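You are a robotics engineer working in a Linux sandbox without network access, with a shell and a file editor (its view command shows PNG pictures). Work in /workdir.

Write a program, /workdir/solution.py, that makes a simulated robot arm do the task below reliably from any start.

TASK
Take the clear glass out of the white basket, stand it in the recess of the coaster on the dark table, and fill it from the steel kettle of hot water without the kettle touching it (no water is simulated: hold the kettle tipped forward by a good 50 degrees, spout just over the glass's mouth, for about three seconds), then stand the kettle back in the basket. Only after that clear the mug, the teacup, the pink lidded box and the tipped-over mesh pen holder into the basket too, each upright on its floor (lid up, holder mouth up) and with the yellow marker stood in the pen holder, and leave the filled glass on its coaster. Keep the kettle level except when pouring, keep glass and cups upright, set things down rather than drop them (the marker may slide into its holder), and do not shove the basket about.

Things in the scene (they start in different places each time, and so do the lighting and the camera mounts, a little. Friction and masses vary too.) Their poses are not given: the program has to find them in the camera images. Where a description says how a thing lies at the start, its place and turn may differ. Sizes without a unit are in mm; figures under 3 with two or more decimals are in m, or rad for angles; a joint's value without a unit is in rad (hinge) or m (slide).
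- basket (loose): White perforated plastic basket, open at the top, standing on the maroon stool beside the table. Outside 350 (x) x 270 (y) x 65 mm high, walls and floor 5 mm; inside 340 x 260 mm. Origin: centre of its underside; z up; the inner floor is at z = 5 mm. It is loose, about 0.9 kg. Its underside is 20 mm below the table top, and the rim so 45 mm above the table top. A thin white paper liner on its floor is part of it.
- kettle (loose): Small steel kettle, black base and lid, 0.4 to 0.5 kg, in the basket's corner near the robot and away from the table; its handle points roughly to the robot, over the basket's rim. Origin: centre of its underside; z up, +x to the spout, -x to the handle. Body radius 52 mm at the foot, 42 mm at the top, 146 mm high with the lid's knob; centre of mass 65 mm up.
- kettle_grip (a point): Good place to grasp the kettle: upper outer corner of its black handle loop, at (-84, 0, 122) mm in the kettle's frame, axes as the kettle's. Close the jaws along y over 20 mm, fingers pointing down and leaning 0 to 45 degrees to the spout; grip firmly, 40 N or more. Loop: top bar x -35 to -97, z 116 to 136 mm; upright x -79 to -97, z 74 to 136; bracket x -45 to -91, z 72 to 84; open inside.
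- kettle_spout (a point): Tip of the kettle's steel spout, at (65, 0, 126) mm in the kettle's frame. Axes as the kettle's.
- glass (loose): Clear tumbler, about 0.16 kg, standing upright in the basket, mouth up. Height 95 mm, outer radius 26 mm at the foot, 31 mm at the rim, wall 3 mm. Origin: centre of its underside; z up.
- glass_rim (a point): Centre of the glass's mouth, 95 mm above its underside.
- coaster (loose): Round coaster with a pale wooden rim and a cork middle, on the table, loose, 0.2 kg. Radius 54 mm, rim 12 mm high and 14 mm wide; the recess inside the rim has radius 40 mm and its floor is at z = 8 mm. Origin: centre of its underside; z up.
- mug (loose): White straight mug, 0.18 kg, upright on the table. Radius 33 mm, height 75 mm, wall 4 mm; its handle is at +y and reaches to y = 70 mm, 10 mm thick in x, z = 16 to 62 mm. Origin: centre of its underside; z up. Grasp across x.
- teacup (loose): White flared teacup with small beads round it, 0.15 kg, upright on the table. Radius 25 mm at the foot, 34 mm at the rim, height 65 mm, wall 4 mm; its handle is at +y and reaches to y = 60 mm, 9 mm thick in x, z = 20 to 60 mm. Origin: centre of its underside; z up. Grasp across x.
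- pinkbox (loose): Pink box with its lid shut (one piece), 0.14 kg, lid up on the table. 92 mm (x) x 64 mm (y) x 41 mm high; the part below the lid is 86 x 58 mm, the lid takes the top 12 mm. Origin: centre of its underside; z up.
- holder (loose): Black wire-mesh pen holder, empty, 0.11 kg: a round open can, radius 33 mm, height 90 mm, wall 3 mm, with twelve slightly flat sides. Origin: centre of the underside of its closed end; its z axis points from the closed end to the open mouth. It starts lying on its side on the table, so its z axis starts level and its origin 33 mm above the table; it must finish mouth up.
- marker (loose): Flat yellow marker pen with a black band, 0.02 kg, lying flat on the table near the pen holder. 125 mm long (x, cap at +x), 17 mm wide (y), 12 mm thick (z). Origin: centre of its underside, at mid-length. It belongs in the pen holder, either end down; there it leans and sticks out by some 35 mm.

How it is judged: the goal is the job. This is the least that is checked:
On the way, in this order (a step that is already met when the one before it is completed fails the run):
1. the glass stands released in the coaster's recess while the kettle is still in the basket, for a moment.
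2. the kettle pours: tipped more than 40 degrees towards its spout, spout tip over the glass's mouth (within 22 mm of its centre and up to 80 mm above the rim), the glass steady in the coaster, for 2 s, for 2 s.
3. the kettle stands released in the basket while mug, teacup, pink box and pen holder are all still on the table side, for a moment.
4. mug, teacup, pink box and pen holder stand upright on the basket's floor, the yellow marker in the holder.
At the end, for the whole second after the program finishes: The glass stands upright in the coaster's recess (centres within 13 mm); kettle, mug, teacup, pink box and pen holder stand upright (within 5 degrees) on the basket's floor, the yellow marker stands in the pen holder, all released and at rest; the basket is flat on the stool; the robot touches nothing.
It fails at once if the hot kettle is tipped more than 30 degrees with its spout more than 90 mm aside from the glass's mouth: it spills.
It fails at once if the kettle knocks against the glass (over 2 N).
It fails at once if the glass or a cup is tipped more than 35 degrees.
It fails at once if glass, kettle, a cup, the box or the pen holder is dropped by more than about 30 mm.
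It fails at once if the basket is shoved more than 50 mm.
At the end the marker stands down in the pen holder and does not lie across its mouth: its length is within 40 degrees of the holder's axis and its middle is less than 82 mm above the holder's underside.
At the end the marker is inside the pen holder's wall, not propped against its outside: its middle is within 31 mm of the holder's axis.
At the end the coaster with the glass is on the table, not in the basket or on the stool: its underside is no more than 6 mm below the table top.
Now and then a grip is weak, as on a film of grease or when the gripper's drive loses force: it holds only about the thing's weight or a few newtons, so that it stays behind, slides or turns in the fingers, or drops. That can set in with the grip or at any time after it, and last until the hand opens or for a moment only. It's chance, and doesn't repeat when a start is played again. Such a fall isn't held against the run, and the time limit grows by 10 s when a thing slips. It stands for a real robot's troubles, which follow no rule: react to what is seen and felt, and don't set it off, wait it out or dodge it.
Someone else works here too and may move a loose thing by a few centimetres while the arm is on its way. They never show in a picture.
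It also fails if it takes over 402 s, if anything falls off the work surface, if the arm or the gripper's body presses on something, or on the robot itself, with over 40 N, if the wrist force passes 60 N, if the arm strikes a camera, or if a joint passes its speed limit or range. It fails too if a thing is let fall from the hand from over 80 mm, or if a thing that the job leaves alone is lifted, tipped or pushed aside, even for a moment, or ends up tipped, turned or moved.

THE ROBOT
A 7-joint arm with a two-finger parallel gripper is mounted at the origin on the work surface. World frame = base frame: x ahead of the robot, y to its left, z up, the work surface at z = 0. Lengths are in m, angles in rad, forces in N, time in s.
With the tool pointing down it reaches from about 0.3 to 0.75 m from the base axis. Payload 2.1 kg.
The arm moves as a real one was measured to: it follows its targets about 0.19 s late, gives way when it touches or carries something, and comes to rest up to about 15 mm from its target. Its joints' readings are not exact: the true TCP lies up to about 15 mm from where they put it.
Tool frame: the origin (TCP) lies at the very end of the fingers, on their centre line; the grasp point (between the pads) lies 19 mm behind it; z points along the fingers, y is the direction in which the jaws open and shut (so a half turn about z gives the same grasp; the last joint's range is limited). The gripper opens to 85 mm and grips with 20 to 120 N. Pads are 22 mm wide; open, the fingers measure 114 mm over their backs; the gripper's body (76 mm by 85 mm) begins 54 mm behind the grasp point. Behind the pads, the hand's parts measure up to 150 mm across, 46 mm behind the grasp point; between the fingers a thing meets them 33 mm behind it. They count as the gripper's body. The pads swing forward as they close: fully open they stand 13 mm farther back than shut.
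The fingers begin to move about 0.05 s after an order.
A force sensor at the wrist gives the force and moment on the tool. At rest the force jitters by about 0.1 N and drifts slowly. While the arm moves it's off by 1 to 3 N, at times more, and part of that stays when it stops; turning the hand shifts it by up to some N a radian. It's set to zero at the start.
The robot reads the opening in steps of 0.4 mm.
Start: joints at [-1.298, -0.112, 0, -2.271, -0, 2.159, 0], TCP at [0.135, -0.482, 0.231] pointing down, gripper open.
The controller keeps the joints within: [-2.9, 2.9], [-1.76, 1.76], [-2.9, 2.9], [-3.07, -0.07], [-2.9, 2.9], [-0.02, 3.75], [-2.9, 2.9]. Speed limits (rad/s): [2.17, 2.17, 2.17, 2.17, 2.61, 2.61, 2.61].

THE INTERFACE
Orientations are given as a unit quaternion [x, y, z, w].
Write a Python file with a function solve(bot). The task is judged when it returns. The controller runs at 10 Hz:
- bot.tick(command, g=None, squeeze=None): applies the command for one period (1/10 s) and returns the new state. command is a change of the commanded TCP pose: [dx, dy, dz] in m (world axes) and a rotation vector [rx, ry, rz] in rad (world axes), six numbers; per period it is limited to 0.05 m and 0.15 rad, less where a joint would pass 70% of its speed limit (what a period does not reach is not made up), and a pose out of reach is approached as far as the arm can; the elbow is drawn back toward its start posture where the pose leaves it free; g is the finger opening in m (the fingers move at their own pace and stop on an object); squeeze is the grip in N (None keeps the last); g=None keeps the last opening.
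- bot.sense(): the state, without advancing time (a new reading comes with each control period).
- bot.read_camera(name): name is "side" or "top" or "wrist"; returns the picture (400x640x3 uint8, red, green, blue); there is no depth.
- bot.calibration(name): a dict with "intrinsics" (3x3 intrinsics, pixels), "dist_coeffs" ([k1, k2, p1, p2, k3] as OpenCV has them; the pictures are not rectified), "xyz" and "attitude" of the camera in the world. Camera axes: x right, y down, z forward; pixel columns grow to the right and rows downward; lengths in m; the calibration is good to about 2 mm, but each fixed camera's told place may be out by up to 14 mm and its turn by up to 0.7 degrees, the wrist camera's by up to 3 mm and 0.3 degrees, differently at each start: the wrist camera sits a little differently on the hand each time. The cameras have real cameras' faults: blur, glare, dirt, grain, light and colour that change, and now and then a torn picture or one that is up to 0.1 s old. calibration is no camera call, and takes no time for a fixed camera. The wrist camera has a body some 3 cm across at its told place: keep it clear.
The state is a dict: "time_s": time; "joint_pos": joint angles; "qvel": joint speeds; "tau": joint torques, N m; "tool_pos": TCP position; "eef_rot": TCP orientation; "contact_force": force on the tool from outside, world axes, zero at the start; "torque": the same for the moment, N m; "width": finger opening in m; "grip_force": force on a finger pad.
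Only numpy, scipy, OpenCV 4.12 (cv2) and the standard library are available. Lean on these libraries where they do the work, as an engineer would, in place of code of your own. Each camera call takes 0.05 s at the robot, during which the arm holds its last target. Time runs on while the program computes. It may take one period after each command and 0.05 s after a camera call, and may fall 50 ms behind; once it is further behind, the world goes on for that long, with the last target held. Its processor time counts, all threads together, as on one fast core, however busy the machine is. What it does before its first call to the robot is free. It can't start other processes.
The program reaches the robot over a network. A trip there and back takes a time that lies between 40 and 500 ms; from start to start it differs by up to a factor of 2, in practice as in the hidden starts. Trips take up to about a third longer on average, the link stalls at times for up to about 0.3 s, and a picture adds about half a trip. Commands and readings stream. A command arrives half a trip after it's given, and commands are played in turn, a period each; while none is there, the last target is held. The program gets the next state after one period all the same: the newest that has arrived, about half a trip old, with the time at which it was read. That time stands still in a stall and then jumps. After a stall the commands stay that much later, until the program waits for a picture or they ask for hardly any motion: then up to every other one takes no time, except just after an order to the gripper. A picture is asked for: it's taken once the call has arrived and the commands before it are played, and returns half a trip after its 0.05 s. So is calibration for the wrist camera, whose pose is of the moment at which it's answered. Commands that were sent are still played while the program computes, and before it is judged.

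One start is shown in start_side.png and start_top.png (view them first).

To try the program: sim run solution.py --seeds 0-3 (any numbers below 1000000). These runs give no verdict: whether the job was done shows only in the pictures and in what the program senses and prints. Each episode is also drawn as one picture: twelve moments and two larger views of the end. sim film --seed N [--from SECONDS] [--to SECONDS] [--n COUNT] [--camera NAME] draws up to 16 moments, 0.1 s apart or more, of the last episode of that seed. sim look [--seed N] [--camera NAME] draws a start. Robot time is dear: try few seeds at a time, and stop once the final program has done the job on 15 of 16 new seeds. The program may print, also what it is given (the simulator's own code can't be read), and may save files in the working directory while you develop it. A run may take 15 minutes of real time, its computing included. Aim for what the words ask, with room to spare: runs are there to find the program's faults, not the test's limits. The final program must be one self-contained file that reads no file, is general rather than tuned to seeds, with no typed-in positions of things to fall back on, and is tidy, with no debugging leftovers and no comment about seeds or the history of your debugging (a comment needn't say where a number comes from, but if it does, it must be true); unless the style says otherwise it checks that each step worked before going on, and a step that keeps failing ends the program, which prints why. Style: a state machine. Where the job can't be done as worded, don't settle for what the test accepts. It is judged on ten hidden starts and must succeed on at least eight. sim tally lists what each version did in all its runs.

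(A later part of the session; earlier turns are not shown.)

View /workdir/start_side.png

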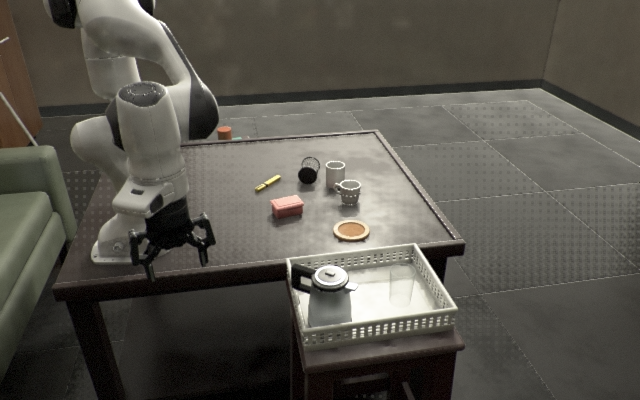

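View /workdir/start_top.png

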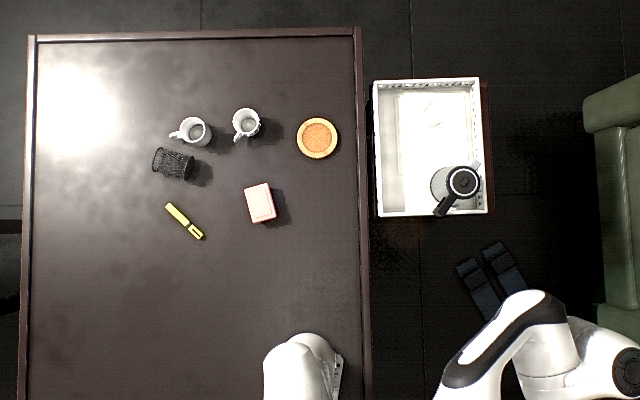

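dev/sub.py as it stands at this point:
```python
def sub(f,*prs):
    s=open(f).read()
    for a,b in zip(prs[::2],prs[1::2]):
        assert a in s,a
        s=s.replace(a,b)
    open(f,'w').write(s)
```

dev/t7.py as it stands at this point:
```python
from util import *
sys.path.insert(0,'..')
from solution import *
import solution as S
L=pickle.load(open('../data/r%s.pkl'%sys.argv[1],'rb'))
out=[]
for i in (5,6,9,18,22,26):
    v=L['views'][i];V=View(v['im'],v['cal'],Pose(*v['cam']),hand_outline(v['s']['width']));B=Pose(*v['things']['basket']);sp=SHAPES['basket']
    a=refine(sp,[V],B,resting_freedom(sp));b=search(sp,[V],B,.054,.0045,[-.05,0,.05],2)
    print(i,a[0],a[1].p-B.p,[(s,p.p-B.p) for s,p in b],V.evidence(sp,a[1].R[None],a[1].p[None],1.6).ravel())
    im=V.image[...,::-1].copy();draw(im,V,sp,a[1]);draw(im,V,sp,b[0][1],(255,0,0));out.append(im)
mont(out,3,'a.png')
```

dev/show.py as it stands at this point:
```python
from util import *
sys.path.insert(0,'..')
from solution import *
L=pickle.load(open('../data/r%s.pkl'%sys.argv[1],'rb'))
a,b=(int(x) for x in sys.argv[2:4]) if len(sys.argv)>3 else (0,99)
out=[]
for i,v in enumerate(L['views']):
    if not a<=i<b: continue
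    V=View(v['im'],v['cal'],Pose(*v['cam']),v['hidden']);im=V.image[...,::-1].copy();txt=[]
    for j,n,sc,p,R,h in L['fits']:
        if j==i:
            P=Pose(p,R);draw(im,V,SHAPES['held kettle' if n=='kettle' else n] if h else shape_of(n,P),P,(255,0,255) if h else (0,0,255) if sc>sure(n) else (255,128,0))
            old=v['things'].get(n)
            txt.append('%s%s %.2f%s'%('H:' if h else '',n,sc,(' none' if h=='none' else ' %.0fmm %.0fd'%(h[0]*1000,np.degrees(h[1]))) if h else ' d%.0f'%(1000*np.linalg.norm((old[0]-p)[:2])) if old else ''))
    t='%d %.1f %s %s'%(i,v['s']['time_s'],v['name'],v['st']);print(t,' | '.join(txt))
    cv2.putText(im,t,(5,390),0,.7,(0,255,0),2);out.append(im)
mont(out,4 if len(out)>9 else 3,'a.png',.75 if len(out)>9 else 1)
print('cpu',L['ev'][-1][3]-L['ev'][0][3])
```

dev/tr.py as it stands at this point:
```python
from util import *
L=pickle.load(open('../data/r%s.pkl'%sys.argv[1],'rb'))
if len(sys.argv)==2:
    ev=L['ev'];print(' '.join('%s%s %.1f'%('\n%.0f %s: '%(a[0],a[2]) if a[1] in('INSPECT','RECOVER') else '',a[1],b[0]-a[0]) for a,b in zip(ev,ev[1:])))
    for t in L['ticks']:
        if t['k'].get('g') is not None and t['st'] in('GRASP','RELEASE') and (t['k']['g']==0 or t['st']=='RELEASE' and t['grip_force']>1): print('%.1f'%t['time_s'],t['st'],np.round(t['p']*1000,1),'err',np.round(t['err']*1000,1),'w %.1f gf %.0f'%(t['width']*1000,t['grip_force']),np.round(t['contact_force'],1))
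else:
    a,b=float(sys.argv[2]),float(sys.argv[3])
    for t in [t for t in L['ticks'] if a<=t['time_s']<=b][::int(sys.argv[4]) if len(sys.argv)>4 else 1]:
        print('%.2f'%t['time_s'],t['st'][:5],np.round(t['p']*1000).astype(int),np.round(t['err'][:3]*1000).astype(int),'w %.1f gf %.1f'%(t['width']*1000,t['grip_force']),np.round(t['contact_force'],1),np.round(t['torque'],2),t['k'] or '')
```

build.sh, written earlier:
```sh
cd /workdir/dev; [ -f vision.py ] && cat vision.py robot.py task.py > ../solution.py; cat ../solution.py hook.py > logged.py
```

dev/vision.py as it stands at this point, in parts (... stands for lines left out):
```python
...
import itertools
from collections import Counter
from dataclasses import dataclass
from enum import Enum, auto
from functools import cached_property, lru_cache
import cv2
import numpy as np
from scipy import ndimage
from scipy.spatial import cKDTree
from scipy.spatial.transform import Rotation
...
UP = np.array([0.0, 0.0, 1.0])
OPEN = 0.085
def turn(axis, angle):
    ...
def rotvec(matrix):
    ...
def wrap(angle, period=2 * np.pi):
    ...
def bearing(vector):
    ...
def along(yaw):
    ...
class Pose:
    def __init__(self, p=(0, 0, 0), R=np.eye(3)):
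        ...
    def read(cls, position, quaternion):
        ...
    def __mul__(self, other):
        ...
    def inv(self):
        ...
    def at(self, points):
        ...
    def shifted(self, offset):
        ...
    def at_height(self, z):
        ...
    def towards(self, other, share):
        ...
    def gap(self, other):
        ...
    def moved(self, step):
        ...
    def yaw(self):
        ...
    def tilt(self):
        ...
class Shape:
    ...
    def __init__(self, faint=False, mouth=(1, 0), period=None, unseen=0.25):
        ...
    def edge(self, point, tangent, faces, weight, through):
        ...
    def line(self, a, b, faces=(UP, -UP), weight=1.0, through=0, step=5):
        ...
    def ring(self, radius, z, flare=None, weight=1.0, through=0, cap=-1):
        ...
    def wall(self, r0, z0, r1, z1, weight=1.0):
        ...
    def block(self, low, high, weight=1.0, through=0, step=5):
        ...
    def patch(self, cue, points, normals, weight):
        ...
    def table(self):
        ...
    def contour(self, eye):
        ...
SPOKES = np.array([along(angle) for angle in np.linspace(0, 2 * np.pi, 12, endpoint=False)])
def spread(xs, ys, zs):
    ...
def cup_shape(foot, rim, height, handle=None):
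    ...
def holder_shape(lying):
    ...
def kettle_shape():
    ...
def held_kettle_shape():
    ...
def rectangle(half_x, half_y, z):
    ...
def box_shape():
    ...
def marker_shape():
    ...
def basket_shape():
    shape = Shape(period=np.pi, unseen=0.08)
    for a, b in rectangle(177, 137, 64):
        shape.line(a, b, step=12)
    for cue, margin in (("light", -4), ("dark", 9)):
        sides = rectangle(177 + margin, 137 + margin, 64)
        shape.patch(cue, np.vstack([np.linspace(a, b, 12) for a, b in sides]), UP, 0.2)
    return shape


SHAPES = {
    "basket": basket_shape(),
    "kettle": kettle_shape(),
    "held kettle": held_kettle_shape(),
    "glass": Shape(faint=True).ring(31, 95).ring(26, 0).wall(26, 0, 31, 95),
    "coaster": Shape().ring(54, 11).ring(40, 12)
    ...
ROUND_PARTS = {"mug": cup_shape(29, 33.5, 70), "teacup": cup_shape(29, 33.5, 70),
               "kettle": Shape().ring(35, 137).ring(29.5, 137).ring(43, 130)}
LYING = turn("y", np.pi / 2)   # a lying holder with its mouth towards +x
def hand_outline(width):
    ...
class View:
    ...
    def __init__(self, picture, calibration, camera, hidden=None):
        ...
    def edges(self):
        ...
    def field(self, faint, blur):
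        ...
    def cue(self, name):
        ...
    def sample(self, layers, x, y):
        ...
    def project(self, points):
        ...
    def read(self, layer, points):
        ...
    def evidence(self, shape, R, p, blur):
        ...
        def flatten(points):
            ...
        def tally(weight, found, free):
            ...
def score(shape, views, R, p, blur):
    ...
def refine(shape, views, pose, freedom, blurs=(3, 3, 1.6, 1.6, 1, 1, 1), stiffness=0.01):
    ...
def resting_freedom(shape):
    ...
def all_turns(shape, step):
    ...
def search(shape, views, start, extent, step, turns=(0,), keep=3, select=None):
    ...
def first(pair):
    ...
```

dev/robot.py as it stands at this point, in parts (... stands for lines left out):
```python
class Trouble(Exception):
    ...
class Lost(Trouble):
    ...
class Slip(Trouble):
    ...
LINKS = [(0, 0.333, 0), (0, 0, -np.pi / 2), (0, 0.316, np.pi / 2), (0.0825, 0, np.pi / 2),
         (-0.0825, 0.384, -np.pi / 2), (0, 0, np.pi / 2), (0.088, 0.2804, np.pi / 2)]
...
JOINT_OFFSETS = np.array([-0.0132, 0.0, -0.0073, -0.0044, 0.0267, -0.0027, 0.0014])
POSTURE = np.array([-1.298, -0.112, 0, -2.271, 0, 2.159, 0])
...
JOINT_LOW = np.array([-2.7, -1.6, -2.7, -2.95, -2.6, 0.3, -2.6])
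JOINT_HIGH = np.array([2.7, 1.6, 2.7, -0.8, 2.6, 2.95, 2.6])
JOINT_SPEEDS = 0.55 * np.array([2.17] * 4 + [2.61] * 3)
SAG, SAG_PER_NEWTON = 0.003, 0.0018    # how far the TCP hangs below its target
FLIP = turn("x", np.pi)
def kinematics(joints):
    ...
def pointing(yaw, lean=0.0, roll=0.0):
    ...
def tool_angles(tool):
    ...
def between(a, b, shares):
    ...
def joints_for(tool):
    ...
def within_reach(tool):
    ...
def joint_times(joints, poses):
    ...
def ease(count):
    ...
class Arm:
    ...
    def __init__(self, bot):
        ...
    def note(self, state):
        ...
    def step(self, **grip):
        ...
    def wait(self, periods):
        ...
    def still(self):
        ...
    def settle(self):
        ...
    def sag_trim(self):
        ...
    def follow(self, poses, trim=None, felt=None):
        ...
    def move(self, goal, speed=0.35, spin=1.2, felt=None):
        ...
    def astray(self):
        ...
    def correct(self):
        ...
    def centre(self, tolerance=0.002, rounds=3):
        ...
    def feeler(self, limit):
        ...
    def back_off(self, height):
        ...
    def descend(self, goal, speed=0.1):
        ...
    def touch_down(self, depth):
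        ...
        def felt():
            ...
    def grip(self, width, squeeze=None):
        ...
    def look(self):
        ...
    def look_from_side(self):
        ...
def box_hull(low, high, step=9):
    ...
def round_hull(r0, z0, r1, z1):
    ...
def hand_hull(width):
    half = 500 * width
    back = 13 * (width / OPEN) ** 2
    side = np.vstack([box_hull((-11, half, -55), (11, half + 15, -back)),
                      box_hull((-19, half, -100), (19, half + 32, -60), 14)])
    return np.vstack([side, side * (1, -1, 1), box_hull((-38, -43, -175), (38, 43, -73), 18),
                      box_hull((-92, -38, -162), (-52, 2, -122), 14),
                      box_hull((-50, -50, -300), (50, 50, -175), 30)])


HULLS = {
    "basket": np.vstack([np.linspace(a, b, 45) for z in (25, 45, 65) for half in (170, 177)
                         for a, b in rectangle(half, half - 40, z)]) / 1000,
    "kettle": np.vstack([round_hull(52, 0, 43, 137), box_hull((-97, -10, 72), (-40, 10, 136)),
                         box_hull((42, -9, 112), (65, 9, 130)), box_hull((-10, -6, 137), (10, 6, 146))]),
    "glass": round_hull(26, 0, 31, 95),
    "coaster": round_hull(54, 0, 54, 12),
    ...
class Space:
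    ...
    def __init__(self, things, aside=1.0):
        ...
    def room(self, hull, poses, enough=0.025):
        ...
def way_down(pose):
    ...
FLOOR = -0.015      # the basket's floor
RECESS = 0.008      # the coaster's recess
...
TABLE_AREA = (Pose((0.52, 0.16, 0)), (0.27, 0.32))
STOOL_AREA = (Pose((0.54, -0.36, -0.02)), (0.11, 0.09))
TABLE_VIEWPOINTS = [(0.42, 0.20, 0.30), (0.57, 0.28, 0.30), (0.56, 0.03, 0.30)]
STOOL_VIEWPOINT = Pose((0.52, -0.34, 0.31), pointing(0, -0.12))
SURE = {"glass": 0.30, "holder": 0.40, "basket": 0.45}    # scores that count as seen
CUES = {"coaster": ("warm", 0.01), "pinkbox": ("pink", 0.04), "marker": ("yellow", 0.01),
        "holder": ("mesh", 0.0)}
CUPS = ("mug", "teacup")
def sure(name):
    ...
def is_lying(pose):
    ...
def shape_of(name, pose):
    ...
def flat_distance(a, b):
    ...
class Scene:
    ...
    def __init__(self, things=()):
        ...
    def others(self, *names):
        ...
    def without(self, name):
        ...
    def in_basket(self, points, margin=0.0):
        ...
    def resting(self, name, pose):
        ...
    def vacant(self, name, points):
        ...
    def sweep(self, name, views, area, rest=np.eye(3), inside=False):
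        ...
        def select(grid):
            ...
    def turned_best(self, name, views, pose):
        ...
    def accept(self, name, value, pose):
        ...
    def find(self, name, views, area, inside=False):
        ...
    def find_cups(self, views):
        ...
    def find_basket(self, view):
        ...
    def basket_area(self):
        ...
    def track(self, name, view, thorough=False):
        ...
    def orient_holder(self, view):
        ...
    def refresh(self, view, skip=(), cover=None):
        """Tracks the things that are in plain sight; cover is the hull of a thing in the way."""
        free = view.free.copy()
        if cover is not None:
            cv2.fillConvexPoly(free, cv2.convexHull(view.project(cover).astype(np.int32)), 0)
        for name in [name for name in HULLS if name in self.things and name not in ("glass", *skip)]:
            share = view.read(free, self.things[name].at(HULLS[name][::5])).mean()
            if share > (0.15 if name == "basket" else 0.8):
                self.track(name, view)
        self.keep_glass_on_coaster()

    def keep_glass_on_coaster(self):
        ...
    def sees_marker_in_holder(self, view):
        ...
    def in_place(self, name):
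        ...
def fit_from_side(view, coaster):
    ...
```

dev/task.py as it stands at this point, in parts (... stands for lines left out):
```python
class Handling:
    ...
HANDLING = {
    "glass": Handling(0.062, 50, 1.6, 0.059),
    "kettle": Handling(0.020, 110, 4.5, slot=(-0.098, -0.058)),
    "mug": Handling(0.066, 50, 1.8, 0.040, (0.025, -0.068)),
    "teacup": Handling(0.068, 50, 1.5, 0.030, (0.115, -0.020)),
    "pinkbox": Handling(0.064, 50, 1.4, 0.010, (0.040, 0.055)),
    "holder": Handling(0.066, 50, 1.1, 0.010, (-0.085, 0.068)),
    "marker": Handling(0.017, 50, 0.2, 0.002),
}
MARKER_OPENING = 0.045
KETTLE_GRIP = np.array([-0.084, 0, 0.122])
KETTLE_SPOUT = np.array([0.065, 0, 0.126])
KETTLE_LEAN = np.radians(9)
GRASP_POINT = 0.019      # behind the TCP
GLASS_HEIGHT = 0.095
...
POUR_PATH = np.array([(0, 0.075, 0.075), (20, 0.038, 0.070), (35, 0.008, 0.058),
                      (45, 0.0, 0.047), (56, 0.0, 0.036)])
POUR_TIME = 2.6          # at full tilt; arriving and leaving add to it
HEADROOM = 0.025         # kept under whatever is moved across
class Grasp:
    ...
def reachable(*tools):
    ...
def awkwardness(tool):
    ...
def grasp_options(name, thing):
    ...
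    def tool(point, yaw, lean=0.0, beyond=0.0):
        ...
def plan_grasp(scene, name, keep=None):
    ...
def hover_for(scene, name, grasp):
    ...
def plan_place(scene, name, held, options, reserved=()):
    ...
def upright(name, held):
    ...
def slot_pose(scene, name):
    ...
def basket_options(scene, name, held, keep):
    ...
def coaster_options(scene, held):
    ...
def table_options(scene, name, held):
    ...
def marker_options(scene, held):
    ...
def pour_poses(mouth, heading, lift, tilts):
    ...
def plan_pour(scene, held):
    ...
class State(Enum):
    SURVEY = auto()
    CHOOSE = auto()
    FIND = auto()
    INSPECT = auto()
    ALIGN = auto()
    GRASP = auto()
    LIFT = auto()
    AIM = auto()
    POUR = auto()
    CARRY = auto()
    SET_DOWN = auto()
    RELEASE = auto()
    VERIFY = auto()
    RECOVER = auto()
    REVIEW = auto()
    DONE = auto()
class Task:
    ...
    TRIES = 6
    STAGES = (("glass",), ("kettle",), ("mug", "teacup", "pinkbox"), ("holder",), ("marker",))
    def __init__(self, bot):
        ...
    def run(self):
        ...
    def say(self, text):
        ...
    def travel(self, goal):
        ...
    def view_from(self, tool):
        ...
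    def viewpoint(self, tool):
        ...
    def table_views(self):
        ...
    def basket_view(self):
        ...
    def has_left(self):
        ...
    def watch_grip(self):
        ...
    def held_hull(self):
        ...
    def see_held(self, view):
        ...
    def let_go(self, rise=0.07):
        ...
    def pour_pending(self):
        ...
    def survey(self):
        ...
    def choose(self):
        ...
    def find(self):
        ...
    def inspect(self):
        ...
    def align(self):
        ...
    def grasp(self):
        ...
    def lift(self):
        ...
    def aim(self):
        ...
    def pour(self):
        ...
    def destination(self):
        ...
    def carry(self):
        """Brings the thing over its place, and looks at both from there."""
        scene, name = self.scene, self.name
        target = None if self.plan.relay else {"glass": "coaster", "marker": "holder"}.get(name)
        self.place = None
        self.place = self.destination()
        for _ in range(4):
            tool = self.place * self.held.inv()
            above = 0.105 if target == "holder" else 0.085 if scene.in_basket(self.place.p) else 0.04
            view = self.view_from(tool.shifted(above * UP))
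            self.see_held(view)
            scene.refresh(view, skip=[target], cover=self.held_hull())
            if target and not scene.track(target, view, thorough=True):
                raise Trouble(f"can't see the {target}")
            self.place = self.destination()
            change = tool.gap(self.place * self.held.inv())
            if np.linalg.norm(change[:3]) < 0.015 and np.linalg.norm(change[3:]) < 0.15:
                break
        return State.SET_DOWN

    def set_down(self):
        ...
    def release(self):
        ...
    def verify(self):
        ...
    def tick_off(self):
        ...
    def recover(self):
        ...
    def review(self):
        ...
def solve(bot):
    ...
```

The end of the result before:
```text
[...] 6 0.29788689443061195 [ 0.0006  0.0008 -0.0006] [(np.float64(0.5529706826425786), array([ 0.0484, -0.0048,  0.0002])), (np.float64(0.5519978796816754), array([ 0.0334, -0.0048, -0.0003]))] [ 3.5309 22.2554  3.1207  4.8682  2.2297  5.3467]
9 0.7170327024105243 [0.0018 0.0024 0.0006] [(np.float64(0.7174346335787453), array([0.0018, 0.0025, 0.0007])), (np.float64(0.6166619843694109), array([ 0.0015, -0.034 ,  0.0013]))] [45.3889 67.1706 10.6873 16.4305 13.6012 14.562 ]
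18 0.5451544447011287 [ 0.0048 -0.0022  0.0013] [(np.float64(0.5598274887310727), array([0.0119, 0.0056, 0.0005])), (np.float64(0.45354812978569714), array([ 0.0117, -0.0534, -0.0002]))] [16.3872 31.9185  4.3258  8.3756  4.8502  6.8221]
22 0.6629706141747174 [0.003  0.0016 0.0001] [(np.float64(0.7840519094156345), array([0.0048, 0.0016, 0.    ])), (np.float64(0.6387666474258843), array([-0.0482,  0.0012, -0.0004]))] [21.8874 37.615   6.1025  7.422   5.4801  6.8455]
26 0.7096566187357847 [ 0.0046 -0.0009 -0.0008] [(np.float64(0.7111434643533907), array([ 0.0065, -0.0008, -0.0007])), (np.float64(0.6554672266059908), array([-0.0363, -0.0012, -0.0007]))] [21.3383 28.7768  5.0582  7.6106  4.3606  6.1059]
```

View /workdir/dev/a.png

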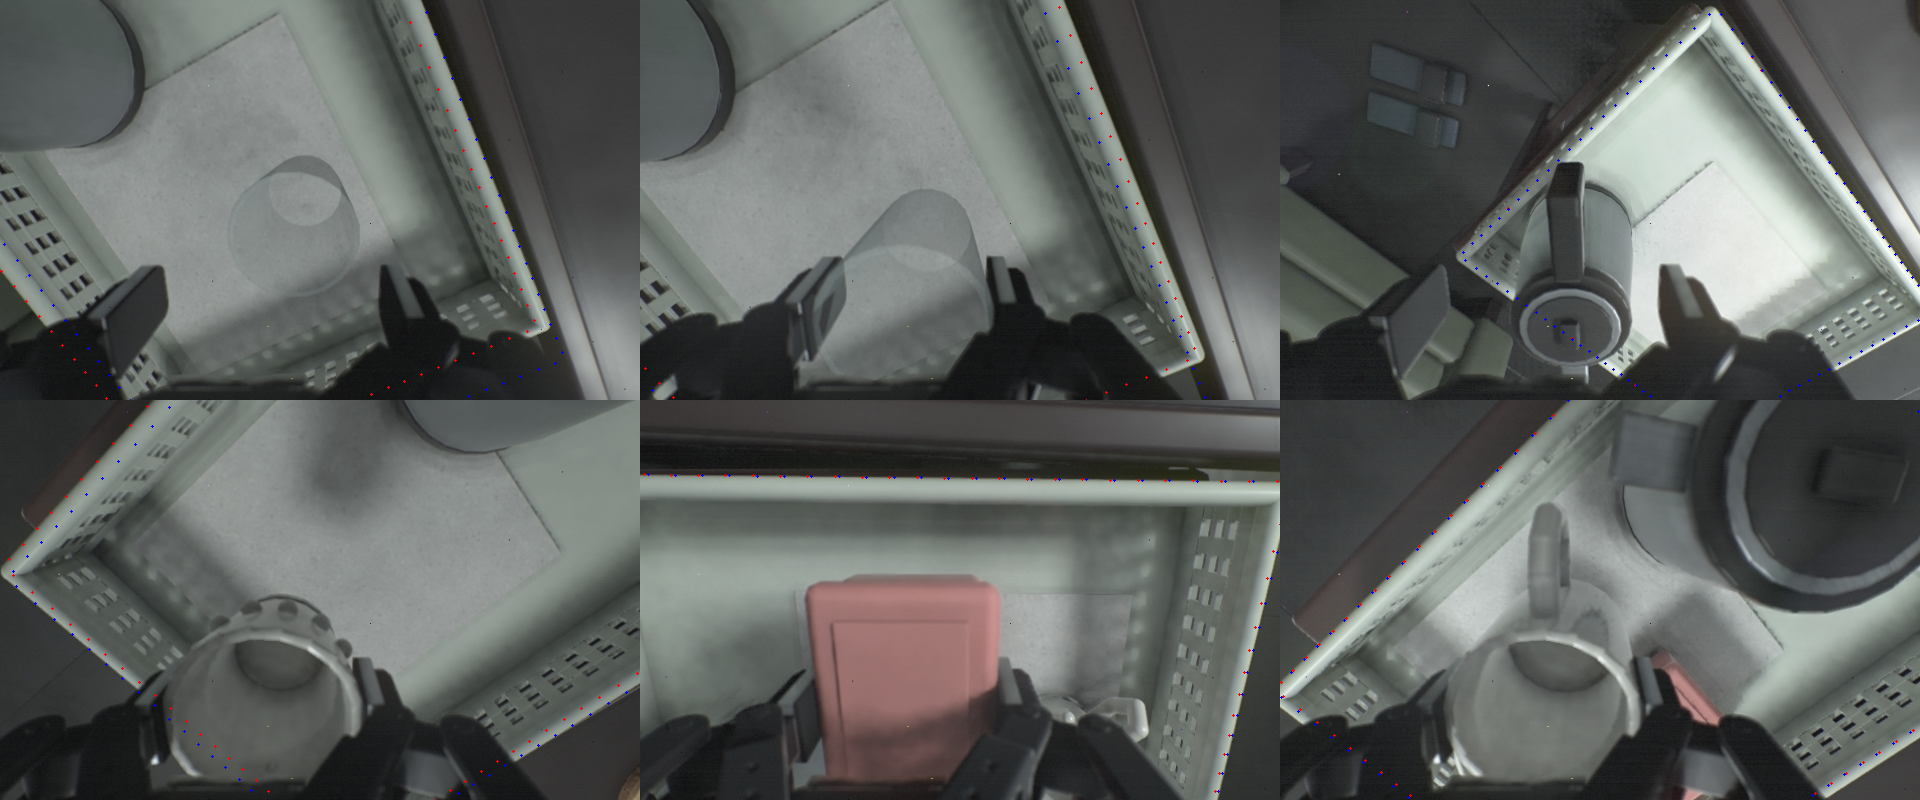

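```bash
cd /workdir/dev; python3 - <<'E'
from sub import sub
sub('vision.py','rectangle(177, 137, 64)','rectangle(178.5, 138.5, 64)','rectangle(177 + margin, 137 + margin, 64)','rectangle(178.5 + margin, 138.5 + margin, 64)')
sub('robot.py','(170, 177)','(170, 179)','''            if share > (0.15 if name == "basket" else 0.8):
                self.track(name, view)
        self.keep_glass_on_coaster()
''','''            if share > (0.55 if name == "basket" else 0.8):
                self.track(name, view)
        self.keep_glass_on_coaster()

    def basket_in_doubt(self, view):
        """Whether the bit of rim in a close view is not where it should be."""
        shape = SHAPES["basket"]
        return refine(shape, [view], self.things["basket"], resting_freedom(shape))[0] < 0.35
''')
sub('task.py','''        for _ in range(4):
            tool = self.place''','''        for attempt in range(4):
            tool = self.place''','''            scene.refresh(view, skip=[target], cover=self.held_hull())
''','''            if not (target or attempt) and scene.in_basket(self.place.p) and scene.basket_in_doubt(view):
                view = self.view_from(within_reach(tool.shifted(0.22 * UP)))
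                scene.track("basket", view)
                tool = self.arm.goal
            scene.refresh(view, skip=[target], cover=self.held_hull())
''')
E
sh build.sh; python3 t7.py 316338 | cut -c1-60; cd ..; time sim run dev/logged.py --seeds 0,2,3
```

```text
5 0.25473171411962636 [ 0.003  -0.0004  0.0005] [(np.float64
6 0.5240224546939679 [-0.0006  0.0018  0.0001] [(np.float64(
9 0.7431574285858306 [0.0032 0.0006 0.0019] [(np.float64(0.7
18 0.6820661654977195 [0.0057 0.0006 0.0036] [(np.float64(0.
22 0.7812260924872148 [ 0.0039  0.0001 -0.0007] [(np.float64
26 0.7304017934174909 [0.0006 0.0014 0.0024] [(np.float64(0.
seed 0: stopped at 297.90 s: the program stopped with an error, or used up its computing time (297.9 s, 10.04 s of it while the program computed)
  peaks (forces smoothed over 0.04 s; joint_speed as a share of its limit): {'wrist_N': 9.05, 'joint_speed': 0.52}
  printed:
    Traceback (most recent call last):
      File "/workdir/dev/logged.py", line 1672, in solve
        finally: _pk.dump(_L,open('data/r%s.pkl'%key,'wb'))
                 ~~~~~~~~^^^^^^^^^^^^^^^^^^^^^^^^^^^^^^^^^^
    OSError: [Errno 27] File too large
    log 343739
      39.1 s  glass is in place
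      54.8 s  kettle, AIM: the coaster has been moved
      71.0 s  poured at 62 deg, spout 14 mm aside and 35 mm above the mouth
      86.5 s  kettle is in place
     107.9 s  teacup is in place
     129.6 s  mug is in place
     153.6 s  pinkbox is in place
     199.5 s  holder is in place
     227.9 s  marker is in place
     232.5 s  mug, REVIEW: can't see it standing in the basket
     243.8 s  mug, FIND: can't find it standing anywhere
     259.6 s  mug, FIND: can't find it standing anywhere
     270.4 s  mug is in place
     272.9 s  mug, REVIEW: can't see it standing in the basket
     284.8 s  mug, FIND: can't find it standing anywhere
     295.3 s  mug is in place
     297.8 s  mug, REVIEW: can't see it standing in the basket
     297.8 s  giving up on the mug after 6 tries: can't see it standing in the basket
seed 2: ran (241.17 s, 5.54 s of it while the program computed)
  peaks (forces smoothed over 0.04 s; joint_speed as a share of its limit): {'wrist_N': 8.69, 'joint_speed': 0.53}; upsets: ['coaster was moved 19 mm at 28.2 s']
  printed:
    log 334781
      39.5 s  glass is in place
      65.4 s  poured at 56 deg, spout 3 mm aside and 37 mm above the mouth
      81.8 s  kettle is in place
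     107.6 s  pinkbox is in place
     131.8 s  teacup is in place
     155.5 s  mug is in place
     203.8 s  holder is in place
     234.5 s  marker is in place
     239.6 s  done
seed 3: ran (106.39 s, 3.88 s of it while the program computed)
  peaks (forces smoothed over 0.04 s; joint_speed as a share of its limit): {'wrist_N': 10.94, 'joint_speed': 0.43}; upsets: ['coaster was moved 25 mm at 29.3 s']
  printed:
    log 346880
      41.5 s  glass is in place
      60.4 s  kettle, AIM: the coaster has been moved
      69.3 s  kettle, AIM: the coaster has been moved
      78.0 s  kettle, AIM: the coaster has been moved
      86.9 s  kettle, AIM: the coaster has been moved
      95.8 s  kettle, AIM: the coaster has been moved
     104.3 s  kettle, AIM: the coaster has been moved
     104.3 s  giving up on the kettle after 6 tries: the coaster has been moved
seed 0 drawn, picture: /workdir/pics/film_13_0.png
seed 2 drawn, picture: /workdir/pics/film_13_2.png
seed 3 drawn, picture: /workdir/pics/film_13_3.png
3 run

real	15m51.886s
user	0m0.091s
sys	0m0.038s
```

```bash
cd /workdir/dev; ls -la ../data/r*; python3 show.py 346880 5 21; mv a.png b.png;  python3 show.py 334781 5 99 ; python3 tr.py 334781
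```

View /workdir/dev/b.png

View /workdir/pics/film_13_0.png

```text
-rw-r--r-- 1 agent agent 32949696 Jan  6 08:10 ../data/r316338.pkl
-rw-r--r-- 1 agent agent 42205879 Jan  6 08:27 ../data/r334781.pkl
-rw-r--r-- 1 agent agent 67108864 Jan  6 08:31 ../data/r343739.pkl
-rw-r--r-- 1 agent agent 28265728 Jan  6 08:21 ../data/r346880.pkl
5 10.4 None SURVEY 
6 12.6 None SURVEY coaster 0.85 | pinkbox 0.85 | marker 0.66 | mug 0.69 | teacup 0.63 | holder 0.69
7 17.6 None SURVEY 
8 18.5 None SURVEY basket 0.90 | kettle 0.75
9 20.6 glass FIND glass 0.88
10 22.3 glass ALIGN glass 0.82 d4
11 27.7 glass LIFT H:glass 0.38 3mm 1d
12 31.2 glass CARRY H:glass 0.25 4mm 0d | pinkbox 0.81 d2 | coaster 0.92 d24
13 33.3 glass CARRY H:glass 0.36 4mm 1d | pinkbox 0.83 d1 | coaster 0.91 d0
14 41.5 glass VERIFY glass 0.69 d2
15 44.3 kettle ALIGN 
16 45.3 kettle ALIGN kettle 0.69 d4 | basket 0.82 d3
17 52.3 kettle LIFT H:kettle 0.50 2mm 1d
18 55.7 kettle AIM H:kettle 0.43 2mm 1d
19 55.7 kettle AIM coaster 0.50 d82 | coaster 0.92 d2 | glass 0.59 d2
20 60.4 kettle AIM coaster 0.79 d13
cpu 20.478236506000002
5 11.4 None SURVEY coaster 0.84 | pinkbox 0.76 | marker 0.60 | mug 0.69 | teacup 0.64 | holder 0.68
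6 16.3 None SURVEY 
7 17.3 None SURVEY basket 0.91 | kettle 0.73
8 19.3 glass FIND glass 0.79
9 21.0 glass ALIGN glass 0.69 d4
10 26.4 glass LIFT H:glass 0.23 2mm 1d
11 29.7 glass CARRY H:glass 0.26 2mm 1d | mug 0.78 d1 | coaster 0.89 d21
12 31.2 glass CARRY H:glass 0.26 2mm 0d | mug 0.76 d0 | coaster 0.90 d0
13 39.5 glass VERIFY glass 0.71 d2
14 42.2 kettle ALIGN kettle 0.64 d7 | basket 0.79 d5
15 48.6 kettle LIFT H:kettle 0.51 2mm 1d
16 52.3 kettle AIM H:kettle 0.31 3mm 1d
17 52.3 kettle AIM coaster 0.58 d35 | coaster 0.93 d2 | glass 0.64 d2
18 57.2 kettle AIM coaster 0.92 d35
19 63.3 kettle POUR H:kettle 0.46 2mm 1d
20 73.2 kettle CARRY H:kettle 0.53 2mm 1d
21 81.8 kettle VERIFY kettle 0.59 d1
22 85.3 pinkbox ALIGN 
23 86.2 pinkbox ALIGN 
24 87.2 pinkbox ALIGN pinkbox 0.68 d2
25 93.8 pinkbox LIFT H:pinkbox 0.38 2mm 1d
26 99.3 pinkbox CARRY H:pinkbox 0.37 2mm 0d
27 107.6 pinkbox VERIFY pinkbox 0.77 d3
28 112.5 teacup ALIGN teacup 0.61 d3
29 118.9 teacup LIFT H:teacup 0.35 1mm 2d
30 124.5 teacup CARRY H:teacup 0.31 2mm 0d | pinkbox 0.74 d7
31 131.8 teacup VERIFY teacup 0.69 d2
32 136.1 mug ALIGN mug 0.67 d4
33 142.4 mug LIFT H:mug 0.45 2mm 1d
34 147.7 mug CARRY H:mug 0.33 2mm 1d | teacup 0.65 d4
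35 155.5 mug VERIFY mug 0.66 d1
36 160.7 holder INSPECT 
37 161.7 holder INSPECT 
38 162.7 holder INSPECT holder 0.67 d3
39 164.3 holder ALIGN holder 0.61 d3
40 170.8 holder LIFT H:holder 0.28 1mm 0d
41 172.9 holder CARRY H:holder 0.37 2mm 0d
42 181.1 holder ALIGN holder 0.66 d2
43 187.5 holder LIFT H:holder 0.31 3mm 0d
44 195.2 holder CARRY H:holder 0.30 3mm 1d | mug 0.61 d5 | teacup 0.49 d4 | pinkbox 0.69 d11
45 203.8 holder VERIFY holder 0.60 d3
46 210.9 marker ALIGN marker 0.68 d3
47 218.9 marker LIFT H:marker 0.29 4mm 1d
48 224.9 marker CARRY 
49 225.9 marker CARRY 
50 226.9 marker CARRY H:marker 0.35 3mm 0d | basket 0.70 d14 | kettle 0.45 d11 | teacup 0.54 d11 | pinkbox 0.67 d6 | holder 0.45 d4
51 234.5 marker VERIFY 
52 239.6 marker REVIEW basket 0.88 d16 | kettle 0.71 d18 | mug 0.75 d21 | teacup 0.70 d16 | pinkbox 0.75 d14
cpu 31.305082924000004
SURVEY 17.1 FIND 2.0 
19 glass: INSPECT 0.0 ALIGN 1.7 GRASP 3.8 LIFT 1.6 CARRY 4.9 SET_DOWN 5.4 RELEASE 1.8 VERIFY 1.0 CHOOSE 0.0 
39 kettle: INSPECT 0.0 ALIGN 2.7 GRASP 4.7 LIFT 1.7 AIM 8.6 POUR 11.3 CARRY 4.7 SET_DOWN 5.8 RELEASE 1.8 VERIFY 1.0 CHOOSE 0.0 
82 pinkbox: INSPECT 0.0 ALIGN 5.4 GRASP 5.0 LIFT 1.6 CARRY 5.5 SET_DOWN 5.5 RELEASE 2.0 VERIFY 1.0 CHOOSE 0.0 
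108 teacup: INSPECT 0.0 ALIGN 4.8 GRASP 4.9 LIFT 1.6 CARRY 5.6 SET_DOWN 4.5 RELEASE 1.8 VERIFY 1.0 CHOOSE 0.0 
132 mug: INSPECT 0.0 ALIGN 4.3 GRASP 4.8 LIFT 1.6 CARRY 5.3 SET_DOWN 5.1 RELEASE 1.7 VERIFY 1.0 CHOOSE 0.0 
156 holder: INSPECT 7.1 ALIGN 1.7 GRASP 4.8 LIFT 1.6 CARRY 2.1 SET_DOWN 4.3 RELEASE 1.8 VERIFY 0.0 ALIGN 2.2 GRASP 4.8 LIFT 1.6 CARRY 7.6 SET_DOWN 5.8 RELEASE 1.8 VERIFY 1.1 CHOOSE 0.0 
204 marker: INSPECT 0.0 ALIGN 7.0 GRASP 6.5 LIFT 1.5 CARRY 7.9 SET_DOWN 4.8 RELEASE 1.8 VERIFY 1.0 CHOOSE 0.0
24.0 GRASP [ 592.6 -322.1   45.9] err [  1.9  -1.9  -1.9 -11.5  -6.2  -6.9] w 85.1 gf 0 [-0.1 -0.   0.1]
36.7 RELEASE [628.1 -25.4  68.7] err [-1.1  0.2  0.   3.8  5.3  9.7] w 60.6 gf 55 [-2.7  0.   7.3]
46.1 GRASP [ 386.  -315.3   90.5] err [  2.3  -1.   -2.2  -6.5 -11.8   0.7] w 59.8 gf 0 [-0.   0.   0.1]
79.1 RELEASE [ 418.3 -311.2   90.5] err [-3.4  1.5  0.  12.9 12.9 -0.1] w 18.3 gf 109 [-1.4  2.4  5.9]
91.4 GRASP [501.3  96.6  10.8] err [ 0.3 -0.2 -0.8 -2.8  0.2  0.2] w 85.1 gf 0 [-0.5  0.1  0.3]
105.0 RELEASE [ 584.1 -296.5   -2. ] err [ 0.1 -0.1  0.   2.8  6.4 -0.2] w 63.1 gf 56 [-1.6  0.8  5.8]
116.6 GRASP [661.1 288.2  31.8] err [ 0.1 -0.4 -1.8 -0.3  0.9  6.3] w 85.1 gf 0 [-0.  -0.   0.1]
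129.2 RELEASE [ 645.4 -376.9   18.3] err [  3.3  -2.4   0.   -3.  -12.4  13. ] w 64.6 gf 56 [-1.1  0.9  3.4]
139.9 GRASP [633.1 134.2  39.9] err [ 0.3  0.5  0.1  0.8  1.1 -0.7] w 85.1 gf 0 [ 0.2 -0.1  0.1]
152.9 RELEASE [ 562.6 -426.6   26. ] err [  1.9  -2.7   0.  -10.1  -5.6  -6.9] w 63.5 gf 60 [-1.7  1.3  6.5]
168.4 GRASP [515.4 364.6  16.3] err [ 0.2  1.4 -1.3  4.2  4.8  0.1] w 85.1 gf 0 [-0.1  0.4 -0. ]
177.3 RELEASE [440.2 134.3  15.8] err [-0.3  2.3  0.   9.7  4.9  8.6] w 65.0 gf 59 [-1.6 -0.6  7.3]
185.1 GRASP [450.6 145.8  22.6] err [-1.5  0.4 -1.  -0.2 -0.9 -7.9] w 85.1 gf 0 [-0.1  0.  -0.2]
201.1 RELEASE [ 473.9 -279.    55. ] err [-1.2  1.1 -0.  13.8 -2.5 -4.2] w 65.3 gf 56 [-1.2  1.8  7.4]
216.6 GRASP [350.  310.6   8.1] err [ 1.6  0.8  2.9 -0.8  4.9  2.3] w 45.1 gf 2 [-1.9 -0.9  4.2]
231.8 RELEASE [ 478.8 -266.5   98.9] err [ 1.1  0.8 -1.4  1.6 -7.5  6.2] w 15.4 gf 52 [-0.2  0.2 -0. ]
```

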